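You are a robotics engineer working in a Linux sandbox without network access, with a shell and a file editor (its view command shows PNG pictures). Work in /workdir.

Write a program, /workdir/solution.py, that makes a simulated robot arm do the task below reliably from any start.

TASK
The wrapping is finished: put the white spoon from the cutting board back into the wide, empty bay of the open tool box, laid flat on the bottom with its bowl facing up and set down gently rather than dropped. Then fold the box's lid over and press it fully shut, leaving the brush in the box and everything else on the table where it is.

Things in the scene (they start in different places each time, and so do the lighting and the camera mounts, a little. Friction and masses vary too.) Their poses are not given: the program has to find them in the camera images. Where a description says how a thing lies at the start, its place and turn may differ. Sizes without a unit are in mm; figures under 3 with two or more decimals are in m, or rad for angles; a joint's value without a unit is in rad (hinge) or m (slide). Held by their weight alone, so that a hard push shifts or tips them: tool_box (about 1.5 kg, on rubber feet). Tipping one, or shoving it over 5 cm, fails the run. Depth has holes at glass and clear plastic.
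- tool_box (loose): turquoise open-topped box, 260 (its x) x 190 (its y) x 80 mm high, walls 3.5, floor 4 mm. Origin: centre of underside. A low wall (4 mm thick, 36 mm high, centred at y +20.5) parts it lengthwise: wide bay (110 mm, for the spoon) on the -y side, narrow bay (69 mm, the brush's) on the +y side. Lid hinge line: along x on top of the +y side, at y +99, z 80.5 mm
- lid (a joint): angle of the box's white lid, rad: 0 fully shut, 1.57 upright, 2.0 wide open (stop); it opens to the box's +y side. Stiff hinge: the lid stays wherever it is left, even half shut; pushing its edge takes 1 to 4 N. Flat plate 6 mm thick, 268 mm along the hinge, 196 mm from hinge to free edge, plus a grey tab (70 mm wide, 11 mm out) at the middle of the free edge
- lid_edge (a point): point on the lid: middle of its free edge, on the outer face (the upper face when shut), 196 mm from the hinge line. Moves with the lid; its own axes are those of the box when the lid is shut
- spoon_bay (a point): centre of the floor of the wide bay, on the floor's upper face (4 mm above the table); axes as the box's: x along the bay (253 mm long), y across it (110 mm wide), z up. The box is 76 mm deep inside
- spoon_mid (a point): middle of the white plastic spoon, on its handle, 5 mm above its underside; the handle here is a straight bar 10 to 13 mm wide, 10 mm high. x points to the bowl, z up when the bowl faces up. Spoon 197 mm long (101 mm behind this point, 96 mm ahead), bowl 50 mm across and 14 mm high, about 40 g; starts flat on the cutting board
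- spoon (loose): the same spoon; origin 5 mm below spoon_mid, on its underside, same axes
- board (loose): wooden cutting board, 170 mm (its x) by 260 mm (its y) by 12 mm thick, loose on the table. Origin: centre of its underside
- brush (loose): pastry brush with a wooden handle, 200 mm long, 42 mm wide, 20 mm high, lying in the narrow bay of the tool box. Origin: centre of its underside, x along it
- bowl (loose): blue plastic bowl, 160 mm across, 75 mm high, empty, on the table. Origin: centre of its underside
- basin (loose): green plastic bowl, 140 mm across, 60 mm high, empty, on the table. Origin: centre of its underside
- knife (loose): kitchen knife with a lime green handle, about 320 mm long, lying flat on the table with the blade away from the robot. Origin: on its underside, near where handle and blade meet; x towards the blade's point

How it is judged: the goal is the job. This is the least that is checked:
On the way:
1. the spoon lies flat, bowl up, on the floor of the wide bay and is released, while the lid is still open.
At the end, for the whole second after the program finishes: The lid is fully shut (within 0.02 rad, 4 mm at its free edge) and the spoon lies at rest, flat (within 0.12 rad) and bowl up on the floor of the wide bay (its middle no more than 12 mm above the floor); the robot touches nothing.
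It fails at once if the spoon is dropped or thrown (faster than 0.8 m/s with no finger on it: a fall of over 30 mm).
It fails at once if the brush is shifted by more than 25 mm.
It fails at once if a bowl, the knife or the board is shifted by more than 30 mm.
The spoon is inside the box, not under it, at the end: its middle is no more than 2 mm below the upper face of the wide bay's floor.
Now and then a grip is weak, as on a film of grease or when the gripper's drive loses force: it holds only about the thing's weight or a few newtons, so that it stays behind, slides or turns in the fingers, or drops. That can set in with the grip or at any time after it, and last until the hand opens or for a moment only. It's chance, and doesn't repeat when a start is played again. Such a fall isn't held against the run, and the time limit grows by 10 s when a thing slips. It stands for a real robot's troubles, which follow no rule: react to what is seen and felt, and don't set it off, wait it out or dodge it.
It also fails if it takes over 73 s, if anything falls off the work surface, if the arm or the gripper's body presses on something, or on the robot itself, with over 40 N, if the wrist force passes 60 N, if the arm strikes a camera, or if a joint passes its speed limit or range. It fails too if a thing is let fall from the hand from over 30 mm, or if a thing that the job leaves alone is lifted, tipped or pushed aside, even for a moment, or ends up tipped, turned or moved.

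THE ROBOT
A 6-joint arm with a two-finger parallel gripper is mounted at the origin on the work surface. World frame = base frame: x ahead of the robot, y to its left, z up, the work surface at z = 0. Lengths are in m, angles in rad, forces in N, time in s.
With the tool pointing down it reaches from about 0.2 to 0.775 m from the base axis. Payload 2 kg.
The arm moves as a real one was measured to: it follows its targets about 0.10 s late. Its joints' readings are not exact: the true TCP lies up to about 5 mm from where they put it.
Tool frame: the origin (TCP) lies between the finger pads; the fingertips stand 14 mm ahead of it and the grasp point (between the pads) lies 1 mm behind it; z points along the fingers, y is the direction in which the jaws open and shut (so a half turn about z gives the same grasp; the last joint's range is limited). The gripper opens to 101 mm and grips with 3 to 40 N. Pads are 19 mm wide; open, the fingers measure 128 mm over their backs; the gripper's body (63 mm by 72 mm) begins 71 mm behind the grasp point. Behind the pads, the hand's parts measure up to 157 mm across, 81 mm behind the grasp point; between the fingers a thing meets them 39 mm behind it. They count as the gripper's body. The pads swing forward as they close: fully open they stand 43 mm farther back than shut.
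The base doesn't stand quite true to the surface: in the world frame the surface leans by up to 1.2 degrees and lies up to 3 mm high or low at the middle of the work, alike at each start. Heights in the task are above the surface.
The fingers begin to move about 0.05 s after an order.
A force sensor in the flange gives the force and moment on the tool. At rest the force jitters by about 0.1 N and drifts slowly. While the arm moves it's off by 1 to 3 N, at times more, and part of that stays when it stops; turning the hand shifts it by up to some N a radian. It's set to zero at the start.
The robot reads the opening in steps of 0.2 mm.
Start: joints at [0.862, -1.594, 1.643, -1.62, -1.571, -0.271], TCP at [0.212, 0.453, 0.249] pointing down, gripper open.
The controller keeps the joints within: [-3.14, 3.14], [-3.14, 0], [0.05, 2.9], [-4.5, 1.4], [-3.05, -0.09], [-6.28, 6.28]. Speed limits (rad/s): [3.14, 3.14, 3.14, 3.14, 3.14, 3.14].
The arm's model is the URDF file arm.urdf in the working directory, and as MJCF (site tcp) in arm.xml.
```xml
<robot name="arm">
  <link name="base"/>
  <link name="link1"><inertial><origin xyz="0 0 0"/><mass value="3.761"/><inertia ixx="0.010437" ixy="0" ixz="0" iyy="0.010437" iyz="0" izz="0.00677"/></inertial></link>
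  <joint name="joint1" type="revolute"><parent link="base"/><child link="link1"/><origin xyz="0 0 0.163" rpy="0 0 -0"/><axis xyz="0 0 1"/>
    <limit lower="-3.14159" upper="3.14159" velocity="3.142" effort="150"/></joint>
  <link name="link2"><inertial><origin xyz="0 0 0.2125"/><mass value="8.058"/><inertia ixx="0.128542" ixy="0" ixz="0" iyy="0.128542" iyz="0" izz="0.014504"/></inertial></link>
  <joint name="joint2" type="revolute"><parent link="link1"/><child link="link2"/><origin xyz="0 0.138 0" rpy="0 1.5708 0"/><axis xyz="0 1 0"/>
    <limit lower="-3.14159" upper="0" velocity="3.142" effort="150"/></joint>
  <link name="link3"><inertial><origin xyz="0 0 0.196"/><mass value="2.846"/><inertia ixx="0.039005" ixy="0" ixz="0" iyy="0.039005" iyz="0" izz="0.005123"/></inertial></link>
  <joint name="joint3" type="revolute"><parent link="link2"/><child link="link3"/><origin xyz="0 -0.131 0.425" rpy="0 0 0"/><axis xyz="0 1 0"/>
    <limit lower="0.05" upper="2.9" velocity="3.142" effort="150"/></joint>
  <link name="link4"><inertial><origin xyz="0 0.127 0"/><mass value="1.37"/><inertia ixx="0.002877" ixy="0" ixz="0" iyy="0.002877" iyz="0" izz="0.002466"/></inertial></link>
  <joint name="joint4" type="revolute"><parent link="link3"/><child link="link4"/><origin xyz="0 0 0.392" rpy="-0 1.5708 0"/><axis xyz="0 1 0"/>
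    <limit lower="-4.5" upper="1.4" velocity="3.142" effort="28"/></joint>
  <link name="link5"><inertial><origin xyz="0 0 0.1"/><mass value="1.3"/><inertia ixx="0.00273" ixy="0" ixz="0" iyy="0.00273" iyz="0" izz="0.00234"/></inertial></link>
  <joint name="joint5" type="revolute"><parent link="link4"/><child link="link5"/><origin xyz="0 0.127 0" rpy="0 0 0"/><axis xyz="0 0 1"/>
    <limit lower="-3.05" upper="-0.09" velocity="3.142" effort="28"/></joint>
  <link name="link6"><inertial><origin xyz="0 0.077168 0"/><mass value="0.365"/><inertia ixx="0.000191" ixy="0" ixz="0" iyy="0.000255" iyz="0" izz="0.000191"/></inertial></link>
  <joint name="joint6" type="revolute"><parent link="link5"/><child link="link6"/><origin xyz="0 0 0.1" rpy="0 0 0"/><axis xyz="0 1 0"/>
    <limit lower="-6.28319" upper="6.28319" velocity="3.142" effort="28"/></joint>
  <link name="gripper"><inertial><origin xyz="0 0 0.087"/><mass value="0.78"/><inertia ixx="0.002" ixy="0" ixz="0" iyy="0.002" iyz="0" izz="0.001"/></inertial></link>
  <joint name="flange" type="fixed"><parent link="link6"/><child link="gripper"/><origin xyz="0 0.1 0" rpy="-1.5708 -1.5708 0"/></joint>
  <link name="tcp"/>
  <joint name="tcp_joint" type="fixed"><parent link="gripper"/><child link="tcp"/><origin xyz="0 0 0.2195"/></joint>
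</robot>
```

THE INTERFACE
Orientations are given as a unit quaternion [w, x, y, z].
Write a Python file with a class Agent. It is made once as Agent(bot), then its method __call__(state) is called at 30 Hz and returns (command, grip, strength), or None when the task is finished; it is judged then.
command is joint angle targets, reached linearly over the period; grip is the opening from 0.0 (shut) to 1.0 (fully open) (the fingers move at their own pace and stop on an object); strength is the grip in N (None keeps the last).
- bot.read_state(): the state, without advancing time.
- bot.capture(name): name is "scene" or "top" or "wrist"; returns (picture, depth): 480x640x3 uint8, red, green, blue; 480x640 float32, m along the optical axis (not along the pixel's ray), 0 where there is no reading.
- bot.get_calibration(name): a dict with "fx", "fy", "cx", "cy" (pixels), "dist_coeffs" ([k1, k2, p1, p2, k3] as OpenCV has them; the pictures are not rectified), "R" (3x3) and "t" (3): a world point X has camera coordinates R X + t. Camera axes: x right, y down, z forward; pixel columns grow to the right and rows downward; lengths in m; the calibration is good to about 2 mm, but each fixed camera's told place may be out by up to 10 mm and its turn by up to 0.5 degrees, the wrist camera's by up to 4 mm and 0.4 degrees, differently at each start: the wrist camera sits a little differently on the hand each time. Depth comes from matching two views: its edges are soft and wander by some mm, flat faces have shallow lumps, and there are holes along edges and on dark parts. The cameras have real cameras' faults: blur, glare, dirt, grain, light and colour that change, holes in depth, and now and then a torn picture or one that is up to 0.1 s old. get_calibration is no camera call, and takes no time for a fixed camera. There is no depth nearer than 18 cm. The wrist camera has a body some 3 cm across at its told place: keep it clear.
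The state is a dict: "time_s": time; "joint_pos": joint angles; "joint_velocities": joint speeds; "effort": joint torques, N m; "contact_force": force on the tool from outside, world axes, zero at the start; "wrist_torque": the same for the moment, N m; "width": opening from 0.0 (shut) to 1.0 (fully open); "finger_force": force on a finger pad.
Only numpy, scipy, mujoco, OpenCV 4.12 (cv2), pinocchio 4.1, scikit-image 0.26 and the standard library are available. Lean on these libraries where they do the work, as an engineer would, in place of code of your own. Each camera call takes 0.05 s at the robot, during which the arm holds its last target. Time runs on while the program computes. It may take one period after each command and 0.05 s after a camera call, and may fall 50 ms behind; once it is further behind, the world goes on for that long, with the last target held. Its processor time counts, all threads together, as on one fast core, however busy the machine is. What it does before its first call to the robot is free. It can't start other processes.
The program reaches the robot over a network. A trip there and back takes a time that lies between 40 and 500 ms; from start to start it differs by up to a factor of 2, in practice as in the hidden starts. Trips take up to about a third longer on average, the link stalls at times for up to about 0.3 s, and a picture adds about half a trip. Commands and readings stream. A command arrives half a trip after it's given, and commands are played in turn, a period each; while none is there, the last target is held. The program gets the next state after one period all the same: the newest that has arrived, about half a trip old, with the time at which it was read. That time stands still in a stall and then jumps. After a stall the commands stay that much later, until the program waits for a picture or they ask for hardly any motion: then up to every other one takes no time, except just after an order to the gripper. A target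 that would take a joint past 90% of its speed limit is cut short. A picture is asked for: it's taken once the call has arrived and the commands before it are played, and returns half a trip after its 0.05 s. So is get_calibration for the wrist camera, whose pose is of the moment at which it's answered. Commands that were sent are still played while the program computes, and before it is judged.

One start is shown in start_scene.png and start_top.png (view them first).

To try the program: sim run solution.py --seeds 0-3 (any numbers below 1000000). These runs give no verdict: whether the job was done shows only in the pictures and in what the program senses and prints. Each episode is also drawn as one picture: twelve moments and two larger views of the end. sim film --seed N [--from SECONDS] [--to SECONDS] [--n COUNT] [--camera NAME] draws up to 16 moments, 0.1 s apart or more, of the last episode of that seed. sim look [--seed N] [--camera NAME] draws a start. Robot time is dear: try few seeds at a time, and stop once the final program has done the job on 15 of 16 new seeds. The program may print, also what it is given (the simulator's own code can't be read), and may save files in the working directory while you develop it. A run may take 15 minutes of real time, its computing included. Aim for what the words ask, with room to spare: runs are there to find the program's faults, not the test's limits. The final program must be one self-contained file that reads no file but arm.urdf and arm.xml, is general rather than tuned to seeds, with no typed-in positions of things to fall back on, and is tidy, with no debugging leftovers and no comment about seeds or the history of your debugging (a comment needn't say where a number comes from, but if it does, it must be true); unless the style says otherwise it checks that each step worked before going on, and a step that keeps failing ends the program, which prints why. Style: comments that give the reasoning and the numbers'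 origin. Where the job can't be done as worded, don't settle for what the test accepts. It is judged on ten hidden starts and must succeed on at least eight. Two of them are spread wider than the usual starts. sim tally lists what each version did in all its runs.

View /workdir/start_scene.png

View /workdir/start_top.png

```bash
cd /workdir; ls -la; cat arm.xml; sim --help; sim run --help; sim look --help; sim film --help; nproc
```

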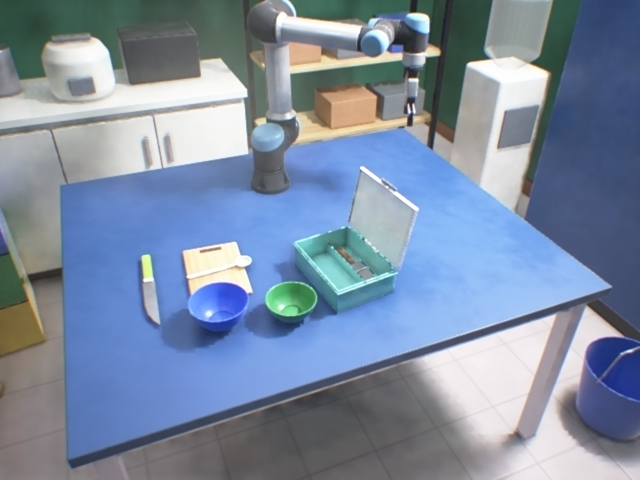

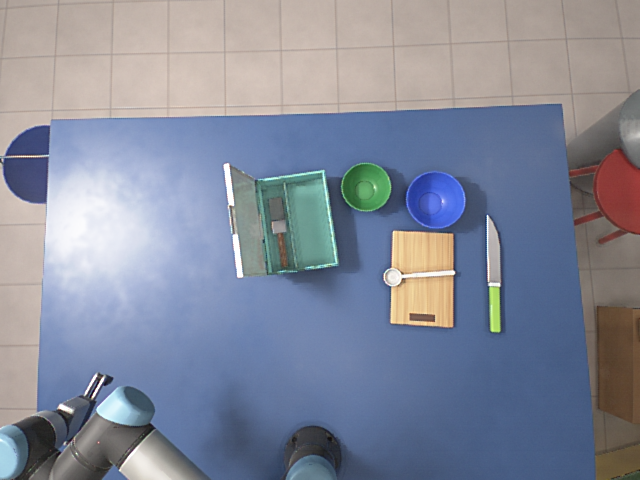

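```text
total 680
drwxr-xr-x  3 agent agent   4096 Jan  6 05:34 .
drwxr-xr-x 23 root  root    4096 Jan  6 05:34 ..
-rw-r--r--  1 agent agent   2854 Jan  1  1970 arm.urdf
-rw-r--r--  1 agent agent   1909 Jan  1  1970 arm.xml
drwxr-xr-x  2 agent agent   4096 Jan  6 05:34 pics
-rw-r--r--  1 agent agent 333202 Jan  1  1970 start_scene.png
-rw-r--r--  1 agent agent 337639 Jan  1  1970 start_top.png
<mujoco model="arm">
  <compiler angle="radian" eulerseq="XYZ"/>
  <worldbody>
    <body name="link1" pos="0 0 0.163" euler="0 0 -0">
      <joint name="joint1" axis="0 0 1" range="-3.14159 3.14159" armature="2.91"/>
      <inertial pos="0 0 0" mass="3.761" fullinertia="0.010437 0.010437 0.00677 0 0 0"/>
      <body name="link2" pos="0 0.138 0" euler="0 1.5708 0">
        <joint name="joint2" axis="0 1 0" range="-3.14159 0" armature="2.91"/>
        <inertial pos="0 0 0.2125" mass="8.058" fullinertia="0.128542 0.128542 0.014504 0 0 0"/>
        <body name="link3" pos="0 -0.131 0.425" euler="0 0 0">
          <joint name="joint3" axis="0 1 0" range="0.05 2.9" armature="2.58"/>
          <inertial pos="0 0 0.196" mass="2.846" fullinertia="0.039005 0.039005 0.005123 0 0 0"/>
          <body name="link4" pos="0 0 0.392" euler="-0 1.5708 0">
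            <joint name="joint4" axis="0 1 0" range="-4.5 1.4" armature="0.302"/>
            <inertial pos="0 0.127 0" mass="1.37" fullinertia="0.002877 0.002877 0.002466 0 0 0"/>
            <body name="link5" pos="0 0.127 0" euler="0 0 0">
              <joint name="joint5" axis="0 0 1" range="-3.05 -0.09" armature="0.297"/>
              <inertial pos="0 0 0.1" mass="1.3" fullinertia="0.00273 0.00273 0.00234 0 0 0"/>
              <body name="link6" pos="0 0 0.1" euler="0 0 0">
                <joint name="joint6" axis="0 1 0" range="-6.28319 6.28319" armature="0.292"/>
                <inertial pos="0 0.077168 0" mass="0.365" fullinertia="0.000191 0.000255 0.000191 0 0 0"/>
                <body name="gripper" pos="0 0.1 0" euler="-1.5708 -1.5708 0">
                  <inertial pos="0 0 0.087" mass="0.78" diaginertia="0.002 0.002 0.001"/>
                  <site name="tcp" pos="0 0 0.2195"/>
                </body>
              </body>
            </body>
          </body>
        </body>
      </body>
    </body>
  </worldbody>
</mujoco>usage: sim [-h] {run,look,film,tally} ...

positional arguments:
  {run,look,film,tally}

options:
  -h, --help            show this help message and exit
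usage: sim run [-h] [--seeds SEEDS] [--film] program

positional arguments:
  program

options:
  -h, --help     show this help message and exit
  --seeds SEEDS
  --film
usage: sim look [-h] [--seed SEED] [--camera CAMERA]

options:
  -h, --help       show this help message and exit
  --seed SEED
  --camera CAMERA
usage: sim film [-h] [--seed SEED] [--from START] [--to STOP] [--n N]
                [--camera CAMERA]

options:
  -h, --help       show this help message and exit
  --seed SEED
  --from START
  --to STOP
  --n N
  --camera CAMERA
4
```

```bash
cd /workdir; for s in 0 1 2 3 4 5 6 7 8 9 10 11; do sim look --seed $s --camera top; done; sim look --seed 0 --camera wrist; ls pics; sim tally
```

```text
picture: /workdir/pics/look_1.png
picture: /workdir/pics/look_2.png
picture: /workdir/pics/look_3.png
picture: /workdir/pics/look_4.png
picture: /workdir/pics/look_5.png
picture: /workdir/pics/look_6.png
picture: /workdir/pics/look_7.png
picture: /workdir/pics/look_8.png
picture: /workdir/pics/look_9.png
picture: /workdir/pics/look_10.png
picture: /workdir/pics/look_11.png
picture: /workdir/pics/look_12.png
picture: /workdir/pics/look_13.png
look_1.png
look_10.png
look_11.png
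look_12.png
look_13.png
look_2.png
look_3.png
look_4.png
look_5.png
look_6.png
look_7.png
look_8.png
look_9.png
no runs yet
```

```bash
cd /workdir; python3 -c "
import cv2,numpy as np
ims=[cv2.imread(f'pics/look_{i}.png') for i in range(1,13)]
print(ims[0].shape)
cv2.imwrite('m.png',np.vstack([np.hstack(ims[i*3:i*3+3]) for i in range(4)]))"
```

View /workdir/m.png

View /workdir/pics/look_13.png

```text
(480, 640, 3)
```

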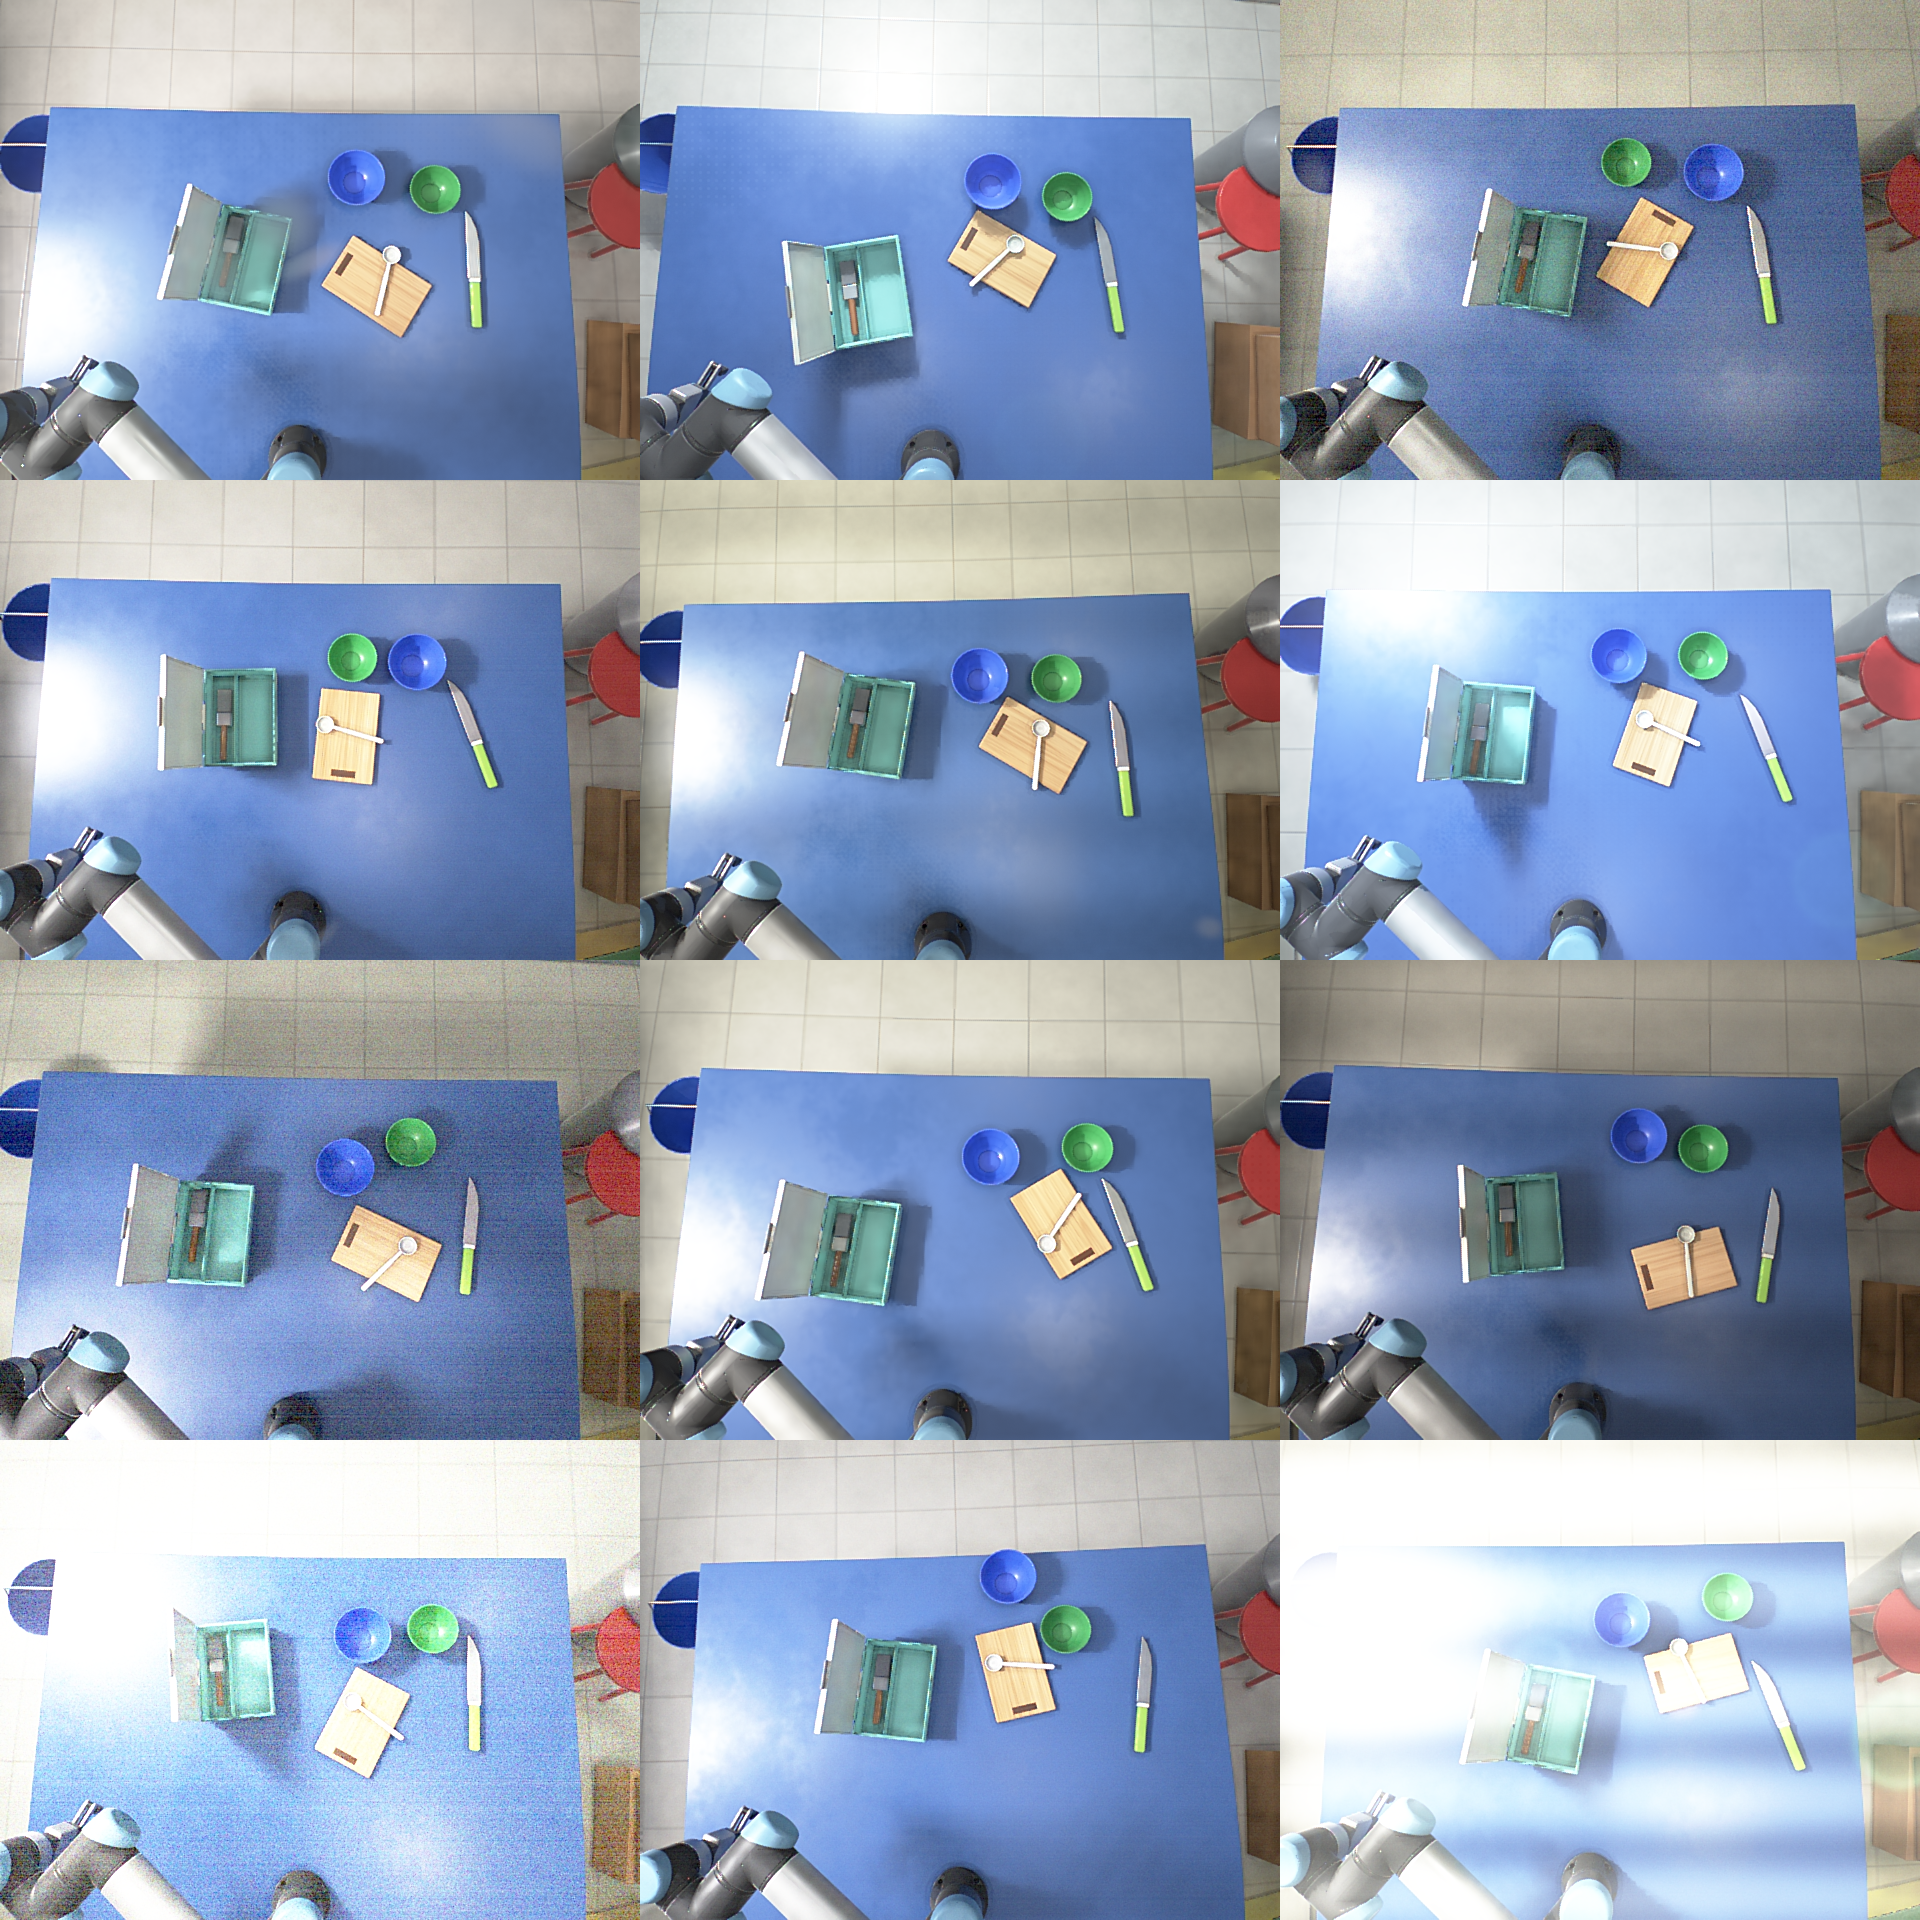

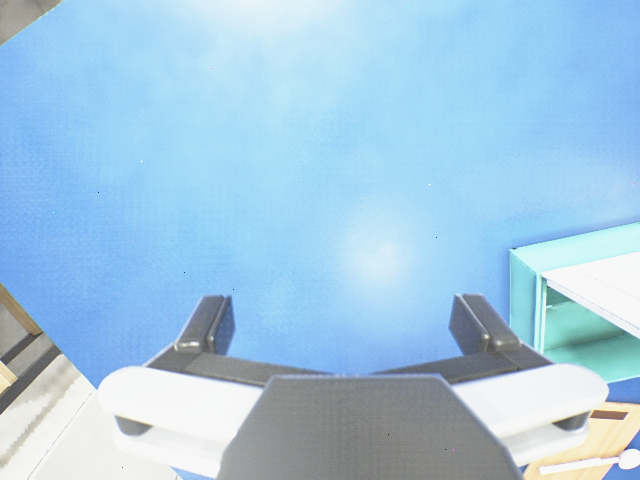

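```bash
cd /workdir; mkdir -p data; cat > probe0.py <<'E'
import numpy as np, pickle, time
class Agent:
    def __init__(s,bot): s.bot=bot
    def __call__(s,st):
        out={'state':st}
        for n in ['top','top','scene','wrist']:
            im,d=s.bot.capture(n); c=s.bot.get_calibration(n)
            out.setdefault(n,[]).append((im,d,c)); print(n,s.bot.read_state()['time_s'])
        print(st)
        f='data/p0_%d.pkl'%int(time.time()*1000); print(f)
        pickle.dump(out,open(f,'wb'))
        return None
E
sim run probe0.py --seeds 9-11; ls data
```

```text
seed 9: ran (1.79 s)
  peaks (forces smoothed over 0.04 s; joint_speed as a share of its limit): {'wrist_N': 0.02, 'joint_speed': 0.0}
  printed:
    top 0.0917
    top 0.2083
    scene 0.3167
    wrist 0.475
    {'time_s': 0.0, 'joint_pos': array([ 0.861732, -1.593924,  1.643436, -1.620264, -1.570824, -0.271284]), 'joint_velocities': array([-0.00111735, -0.00019762,  0.00020282, -0.00073931,  0.00097094,
           -0.00139504]), 'effort': array([ 3.75533480e-01, -2.19856212e+01, -2.24829107e+01, -2.43768250e+00,
           -2.14166814e-02,  4.33428464e-02]), 'contact_force': array([0., 0., 0.]), 'wrist_torque': array([ 0.00234022, -0.00579915, -0.00548719]), 'finger_force': 0.0, 'width': 1.0005753968253968}
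    data/p0_1799214606319.pkl
seed 10: ran (1.79 s)
  peaks (forces smoothed over 0.04 s; joint_speed as a share of its limit): {'wrist_N': 0.02, 'joint_speed': 0.0}
  printed:
    top 0.0917
    top 0.2083
    scene 0.3167
    wrist 0.475
    {'time_s': 0.0, 'joint_pos': array([ 0.861708, -1.593864,  1.6434  , -1.620288, -1.570788, -0.27132 ]), 'joint_velocities': array([ 0.00051403,  0.00076437,  0.00164016, -0.00116983,  0.00109471,
           -0.00056872]), 'effort': array([ 3.76507570e-01, -2.20172874e+01, -2.25163919e+01, -2.37836138e+00,
            5.35837209e-02,  1.31554314e-03]), 'contact_force': array([0., 0., 0.]), 'wrist_torque': array([-0.01016168,  0.00654257,  0.00558212]), 'finger_force': 0.0, 'width': 1.0005753968253968}
    data/p0_1799214606162.pkl
seed 11: ran (1.89 s)
  peaks (forces smoothed over 0.04 s; joint_speed as a share of its limit): {'wrist_N': 0.02, 'joint_speed': 0.0}
  printed:
    top 0.1083
    top 0.2417
    scene 0.375
    wrist 0.5667
    {'time_s': 0.0, 'joint_pos': array([ 0.861732, -1.5939  ,  1.643376, -1.620348, -1.570788, -0.271272]), 'joint_velocities': array([ 0.0006522 , -0.00011741, -0.0007368 , -0.00196601,  0.00046914,
           -0.00100023]), 'effort': array([  0.3733736 , -22.01901673, -22.53646251,  -2.3498476 ,
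             0.02426383,  -0.069947  ]), 'contact_force': array([0., 0., 0.]), 'wrist_torque': array([ 0.00664934, -0.01228957, -0.01097572]), 'finger_force': 0.0, 'width': 1.0005753968253968}
    data/p0_1799214606220.pkl
3 run
p0_1799214606162.pkl
p0_1799214606220.pkl
p0_1799214606319.pkl
```

```bash
cd /workdir; cat > u.py <<'E'
import numpy as np, cv2, pickle, glob, mujoco
np.set_printoptions(precision=4,suppress=True,linewidth=160)
def cloud(d,c):
    K=np.array([[c['fx'],0,c['cx']],[0,c['fy'],c['cy']],[0,0,1]])
    u,v=np.meshgrid(np.arange(640.),np.arange(480.))
    n=cv2.undistortPoints(np.stack([u,v],-1).reshape(-1,1,2),K,np.array(c['dist_coeffs'])).reshape(480,640,2)
    P=np.dstack([n*d[...,None],d])
    return (P-np.array(c['t']))@np.array(c['R'])
def cm(z,a,b,ok):
    o=cv2.applyColorMap((np.clip((z-a)/(b-a),0,1)*255).astype(np.uint8),cv2.COLORMAP_TURBO); o[~ok]=0; return o
E
python3 -c "
from u import *
m=mujoco.MjModel.from_xml_path('arm.xml');D=mujoco.MjData(m)
rows=[]
for f in sorted(glob.glob('data/p0*')):
    o=pickle.load(open(f,'rb'))
    D.qpos[:]=o['state']['joint_pos'];mujoco.mj_kinematics(m,D);Rt=D.site_xmat[0].reshape(3,3);pt=D.site_xpos[0]
    r=[]
    for n in ['top','scene','wrist']:
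        im,d,c=o[n][0];R=np.array(c['R']);pos=-R.T@c['t'];print(n,{k:c[k] for k in ['fx','fy','cx','cy','dist_coeffs']},pos)
        P=cloud(d,c); r.append(cm(P[...,2],-.02,.1,d>0))
    print(Rt,Rt.T@(pos-pt),Rt.T@R.T)
    rows.append(np.hstack(r))
cv2.imwrite('m.png',np.vstack(rows))
"
```

View /workdir/m.png

```text
top {'fx': 473.9, 'fy': 473.9, 'cx': 315.3, 'cy': 216.3, 'dist_coeffs': array([ 0.16, -0.22,  0.  ,  0.  ,  0.  ])} [ 0.3991 -0.0573  1.3686]
scene {'fx': 536.07, 'fy': 536.07, 'cx': 319.5, 'cy': 239.5, 'dist_coeffs': array([0., 0., 0., 0., 0.])} [ 1.7339 -0.5258  1.0174]
wrist {'fx': 333.73333333333335, 'fy': 338.46666666666664, 'cx': 319.5, 'cy': 239.5, 'dist_coeffs': array([-0.0428, -0.001 ,  0.    ,  0.    ,  0.    ])} [0.2405 0.5353 0.4099]
[[ 0.4239  0.9057 -0.    ]
 [ 0.9057 -0.4239 -0.    ]
 [-0.     -0.     -1.    ]] [ 0.0867 -0.0091 -0.1609] [[ 0.0004 -0.9216 -0.3882]
 [ 1.      0.0004  0.0002]
 [-0.     -0.3882  0.9216]]
top {'fx': 473.9, 'fy': 473.9, 'cx': 315.3, 'cy': 216.3, 'dist_coeffs': array([ 0.16, -0.22,  0.  ,  0.  ,  0.  ])} [ 0.4114 -0.0468  1.383 ]
scene {'fx': 536.07, 'fy': 536.07, 'cx': 319.5, 'cy': 239.5, 'dist_coeffs': array([0., 0., 0., 0., 0.])} [ 1.7039 -0.5269  1.0454]
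wrist {'fx': 333.73333333333335, 'fy': 338.46666666666664, 'cx': 319.5, 'cy': 239.5, 'dist_coeffs': array([-0.0428, -0.001 ,  0.    ,  0.    ,  0.    ])} [0.2405 0.5353 0.4099]
[[ 0.4239  0.9057  0.    ]
 [ 0.9057 -0.4239  0.0001]
 [ 0.0001  0.     -1.    ]] [ 0.0867 -0.0091 -0.1609] [[ 0.0004 -0.9215 -0.3883]
 [ 1.      0.0004  0.0001]
 [ 0.     -0.3883  0.9215]]
top {'fx': 473.9, 'fy': 473.9, 'cx': 315.3, 'cy': 216.3, 'dist_coeffs': array([ 0.16, -0.22,  0.  ,  0.  ,  0.  ])} [ 0.4197 -0.0508  1.3661]
scene {'fx': 536.07, 'fy': 536.07, 'cx': 319.5, 'cy': 239.5, 'dist_coeffs': array([0., 0., 0., 0., 0.])} [ 1.6916 -0.5207  1.0418]
wrist {'fx': 333.73333333333335, 'fy': 338.46666666666664, 'cx': 319.5, 'cy': 239.5, 'dist_coeffs': array([-0.0428, -0.001 ,  0.    ,  0.    ,  0.    ])} [0.2405 0.5353 0.4099]
[[ 0.4239  0.9057 -0.    ]
 [ 0.9057 -0.4239 -0.0001]
 [-0.0001  0.     -1.    ]] [ 0.0868 -0.0091 -0.1609] [[ 0.0004 -0.9216 -0.3882]
 [ 1.      0.0004  0.0001]
 [ 0.     -0.3882  0.9216]]
```

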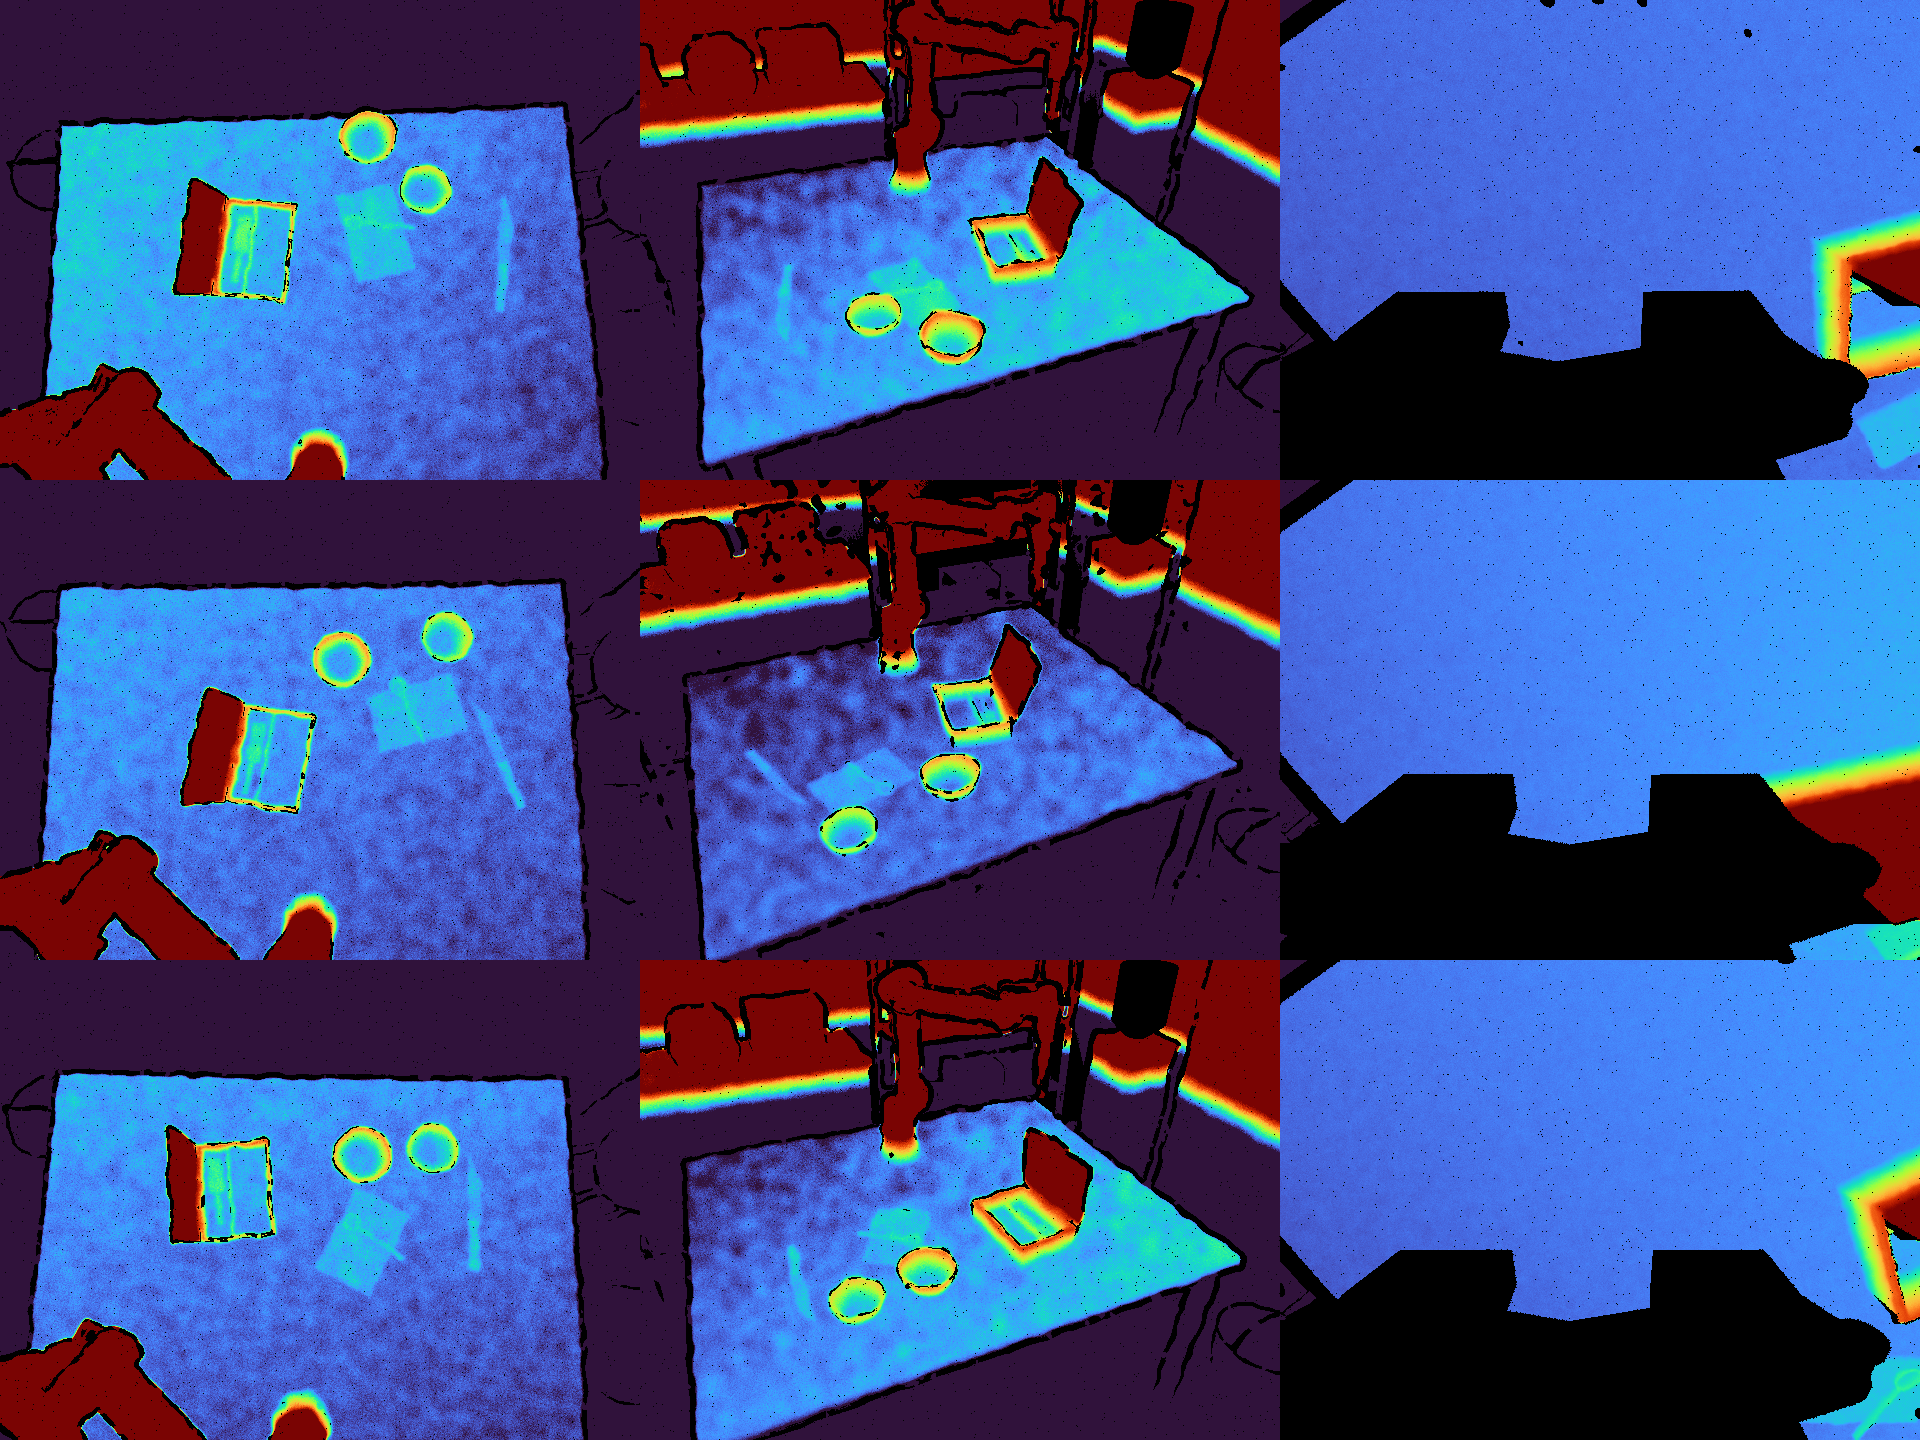

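```bash
cd /workdir; cat > base.py <<'E'
import cv2
import mujoco
import numpy as np
from scipy import ndimage
from scipy.optimize import least_squares
from scipy.spatial.transform import Rotation

cv2.setNumThreads(1)
DT = 1 / 30
UP = np.array([0.0, 0.0, 1.0])
HINGE = np.array([0.0, 0.099, 0.0805])
LID_REACH = 0.196
LID_THICK = 0.006

class Failure(Exception):
    pass

def turn(yaw):
    return Rotation.from_rotvec(yaw * UP).as_matrix()

def lean(normal):
    return Rotation.from_rotvec(np.cross(UP, normal)).as_matrix()

def wrap(a, period=2*np.pi):
    return (a + period / 2) % period - period / 2

class Frame:
    def __init__(self, origin, yaw=0.0, up=UP):
        self.origin, self.yaw, self.up = np.asarray(origin, float), yaw, up
        self.axes = lean(up) @ turn(yaw)
    def world(self, p):
        return np.asarray(p) @ self.axes.T + self.origin
    def local(self, p):
        return (np.asarray(p) - self.origin) @ self.axes

def pixel_rays(cal):
    matrix = np.array([[cal["fx"], 0, cal["cx"]], [0, cal["fy"], cal["cy"]], [0, 0, 1]])
    pixels = np.dstack(np.meshgrid(np.arange(640.0), np.arange(480.0))).reshape(-1, 1, 2)
    xy = cv2.undistortPoints(pixels, matrix, np.asarray(cal["dist_coeffs"], float))
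    return np.dstack([xy.reshape(480, 640, 2), np.ones((480, 640))])

def thin_out(points, count):
    return points[::max(1, len(points) // count)]

class View:
    def __init__(self, depth, cal, rays):
        seen = depth > 0
        cloud = (rays[seen] * depth[seen, None] - cal["t"]) @ np.asarray(cal["R"])
        cloud = cloud[(cloud[:, 2] > -0.05) & (np.hypot(cloud[:, 0], cloud[:, 1]) < 1.0)]
        low = thin_out(cloud[cloud[:, 2] < 0.05], 3000)
        if len(low) < 500:
            raise Failure("the picture shows no table")
        design = np.c_[low[:, :2], np.ones(len(low))]
        picks = np.random.default_rng(0).integers(len(low), size=(150, 3))
        planes = (np.linalg.pinv(design[picks]) @ low[picks, 2:])[..., 0]
        planes = planes[np.hypot(planes[:, 0], planes[:, 1]) < 0.04]
        plane = planes[np.minimum(np.abs(planes @ design.T - low[:, 2]), 0.004).sum(1).argmin()]
        for _ in range(3):
            on = np.abs(design @ plane - low[:, 2]) < 0.004
            plane = np.linalg.lstsq(design[on], low[on, 2], rcond=None)[0]
        normal = np.array([-plane[0], -plane[1], 1.0])
        self.table = Frame(plane[2] * UP, 0.0, normal / np.linalg.norm(normal))
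        self.points = self.table.local(cloud)
    def frame(self, x, y, z, yaw):
        return Frame(self.table.world([x, y, z]), yaw, self.table.up)

def slab_distance(points, centre, half):
    gap = np.abs(points - centre) - half
    return np.linalg.norm(np.maximum(gap, 0), axis=1) + np.minimum(gap.max(1), 0)

def box_distance(pose, points):
    x, y, yaw, angle = pose
    p = (points - [x, y, 0]) @ turn(yaw)
    m = np.abs(p)
    lid = (p - HINGE) @ Rotation.from_rotvec([-angle, 0, 0]).as_matrix()
    return np.min([slab_distance(m, [0.12825, 0, 0.04], [0.0, 0.095, 0.04]),
                   slab_distance(m, [0, 0.09325, 0.04], [0.13, 0.0, 0.04]),
                   slab_distance(lid, [0, -0.098, 0.003], [0.134, 0.098, 0.0])], axis=0)

def fit_box(points, guess, noise):
    fit = least_squares(box_distance, guess, args=(points,), loss="cauchy", f_scale=noise,
                        x_scale=[0.01, 0.01, 0.05, 0.05], max_nfev=30)
    return fit.x, np.mean(fit.fun < 2 * noise)

def raster(points, centre, reach, cell):
    n = int(round(2 * reach / cell))
    ij = np.floor((points[:, :2] - centre + reach) / cell).astype(int)
    inside = ((ij >= 0) & (ij < n)).all(1)
    top = np.full((n, n), -1.0, np.float32)
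    np.maximum.at(top, tuple(ij[inside].T), points[inside, 2].astype(np.float32))
    return top

def disc(n):
    return cv2.getStructuringElement(cv2.MORPH_ELLIPSE, (n, n))

def rough_box(points):
    tall = points[(points[:, 2] > 0.11) & (points[:, 2] < 0.30)]
    if len(tall) < 100:
        raise Failure("no open lid in sight")
    for _ in range(2):
        tall = tall[np.linalg.norm(tall[:, :2] - np.median(tall[:, :2], 0), axis=1) < 0.2]
    middle = tall[:, :2].mean(0)
    along = np.linalg.eigh(np.cov(tall[:, :2].T))[1][:, 1]
    near = np.linalg.norm(points[:, :2] - middle, axis=1) < 0.3
    near = thin_out(points[near & (points[:, 2] > 0.045) & (points[:, 2] < 0.30)], 800)
    fits = []
    for yaw in np.arctan2(along[1], along[0]) + np.array([0, np.pi]):
        centre = middle - 0.12 * turn(yaw)[:2, 1]
        fits.append(fit_box(near, [*centre, wrap(yaw), 1.8], 0.008))
    return max(fits, key=lambda f: f[1]), min(f[1] for f in fits)

def rough_board(points):
    cell = 0.008
    height = raster(points, np.zeros(2), 1.0, cell)
    share = cv2.filter2D(((height > 0.009) & (height < 0.034)).astype(np.float32), -1, disc(21) / disc(21).sum())
    blobs = ndimage.label(share > 0.85 * share.max())[0]
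    return (np.argwhere(blobs == blobs.flat[share.argmax()]).mean(0) + 0.5) * cell - 1.0, share.max()

class Arm:
    def __init__(self):
        self.model = mujoco.MjModel.from_xml_path("arm.xml")
        self.data = mujoco.MjData(self.model)
    def forward(self, q):
        self.data.qpos[:] = q
        mujoco.mj_kinematics(self.model, self.data)
        return self.data.site_xpos[0].copy(), self.data.site_xmat[0].reshape(3, 3).copy()
    def inverse(self, position, axes, q):
        jacobian = np.zeros((6, 6))
        for _ in range(30):
            p, r = self.forward(q)
            error = np.r_[position - p, Rotation.from_matrix(axes @ r.T).as_rotvec()]
            if np.abs(error).max() < 1e-5:
                return q
            mujoco.mj_comPos(self.model, self.data)
            mujoco.mj_jacSite(self.model, self.data, jacobian[:3], jacobian[3:], 0)
            q = q + np.linalg.solve(jacobian.T @ jacobian + 1e-6 * np.eye(6), jacobian.T @ error)
        raise Failure("out of reach")
    def without_arm(self, points, q):
        tcp = self.forward(q)[0]
        chain = np.vstack([self.data.xpos, tcp])
        keep = np.ones(len(points), bool)
        for a, b in zip(chain, chain[1:]):
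            s = np.clip((points - a) @ (b - a) / ((b - a) @ (b - a)), 0, 1)
            keep &= np.linalg.norm(points - a - s[:, None] * (b - a), axis=1) > 0.11
        return points[keep]
E
python3 -c "
from u import *; from base import *; import time
A=Arm()
for f in sorted(glob.glob('data/p0*')):
    o=pickle.load(open(f,'rb'));t=time.process_time()
    V=[View(o[n][0][1],o[n][0][2],pixel_rays(o[n][0][2])) for n in ['top','scene','wrist']]
    print([(v.table.up,v.table.world([.5,0,0])[2]) for v in V],time.process_time()-t)
    P=np.vstack([v.points for v in V[:2]]);P=A.without_arm(P[P[:,2]>.045],o['state']['joint_pos'])
    print(rough_box(P),rough_board(V[0].points),time.process_time()-t)
"
cat base.py > probe1.py; cat >> probe1.py <<'E'
import pickle,time
class Agent:
    def __init__(s,bot):
        s.bot=bot;s.arm=Arm();s.g=s.run();s.log=[];s.pics=[];s.grip=1.;s.tag=''
    def __call__(s,st):
        s.st=st
        try: next(s.g)
        except StopIteration:
            f='data/p1_%d.pkl'%int(time.time()*1000);print(f);pickle.dump((s.pics,s.log),open(f,'wb'));return None
        s.log.append((s.tag,st,s.p.copy()))
        return s.q,s.grip,20
    def cap(s,n):
        im,d=s.bot.capture(n);c=s.bot.get_calibration(n);s.pics.append((n,im,d,c,s.st));return View(d,c,pixel_rays(c))
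    def set(s,p,yaw):
        s.p=np.array(p);s.yaw=yaw;s.q=s.arm.inverse(s.p,turn(yaw)@np.diag([1,-1,-1.]),s.q)
    def move(s,p,yaw,T,w=12):
        p0,y0=s.p,s.yaw;n=int(T*30)
        for i in range(1,n+1):
            u=i/n;u=u**3*(10-15*u+6*u*u);s.set(p0+u*(np.array(p)-p0),y0+u*(yaw-y0));yield
        for i in range(w): yield
    def run(s):
        s.q=np.array(s.st['joint_pos']);s.p,R=s.arm.forward(s.q);s.yaw=np.arctan2(R[1,0],R[0,0])
        V=[s.cap('top'),s.cap('scene')]
        P=np.vstack([v.points for v in V]);P=s.arm.without_arm(P[P[:,2]>.045],s.q)
        (b,_),_=rough_box(P);c,_=rough_board(V[0].points);print(b,c)
        B=Frame([b[0],b[1],0],b[2])
        yield from s.move([*s.p[:2],.35],s.yaw,.7,0)
        yield from s.move(B.world([-.01,-.07,.34]),b[2],1.6)
        s.cap('wrist')
        yield from s.move([c[0]-.02,c[1],.26],0,1.5)
        s.cap('wrist')
        s.grip=.35
        yield from s.move([c[0]-.03,c[1],.15],0,1.)
        s.cap('wrist')
        yield from s.move([.3,-.15,.15],0,1.)
        v=s.cap('wrist');z=v.table.world([.3,-.15,0])[2];print('table',z)
        for g in (.35,.12,0):
            s.grip=g
            yield from s.move([.3,-.15,z+.024],0,1. if g>.3 else .4)
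            s.tag='touch%g'%g;f0=s.st['contact_force'][2]
            for i in range(200):
                if s.st['contact_force'][2]-f0>5:break
                s.set(s.p-[0,0,.01/30],0);yield
            for i in range(10):yield
            yield from s.move([.3,-.15,z+.024],0,.4,0);s.tag=''
            s.pics.append(('wrist',*s.bot.capture('wrist'),s.bot.get_calibration('wrist'),s.st))
E
```

```text
[(array([-0.0107, -0.0124,  0.9999]), np.float64(0.0018718961105168982)), (array([-0.015 , -0.0107,  0.9998]), np.float64(0.0043452133764541176)), (array([-0.0078, -0.001 ,  1.    ]), np.float64(-0.0021863485464703424))] 0.43534267300000007
((array([-0.8182, -0.0137, -3.2044,  2.6586]), np.float64(0.14906832298136646)), np.float64(0.13167701863354037)) (array([ 0.5888, -0.1753]), np.float32(1.0)) 0.832299473
[(array([-0.0095, -0.0065,  0.9999]), np.float64(-0.0013416722795297157)), (array([-0.0094, -0.0037,  0.9999]), np.float64(-0.006934275013959148)), (array([-0.0156,  0.0038,  0.9999]), np.float64(0.0072689638664242325))] 0.402000774
((array([-0.8336, -0.0612, -1.5759,  1.9361]), np.float64(0.36214442013129106)), np.float64(0.28227571115973743)) (array([ 0.5579, -0.3069]), np.float32(1.0)) 0.6725580849999997
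[(array([-0.0162, -0.0042,  0.9999]), np.float64(-0.0016293689561148478)), (array([-0.016 , -0.0128,  0.9998]), np.float64(0.0028713380918542796)), (array([-0.0139, -0.003 ,  0.9999]), np.float64(0.0013822039922020933))] 0.47867745400000006
((array([-0.8121, -0.1303, -1.6284,  0.3862]), np.float64(0.1768018018018018)), np.float64(0.15090090090090091)) (array([ 0.4738, -0.1584]), np.float32(1.0)) 0.7514874159999998
```

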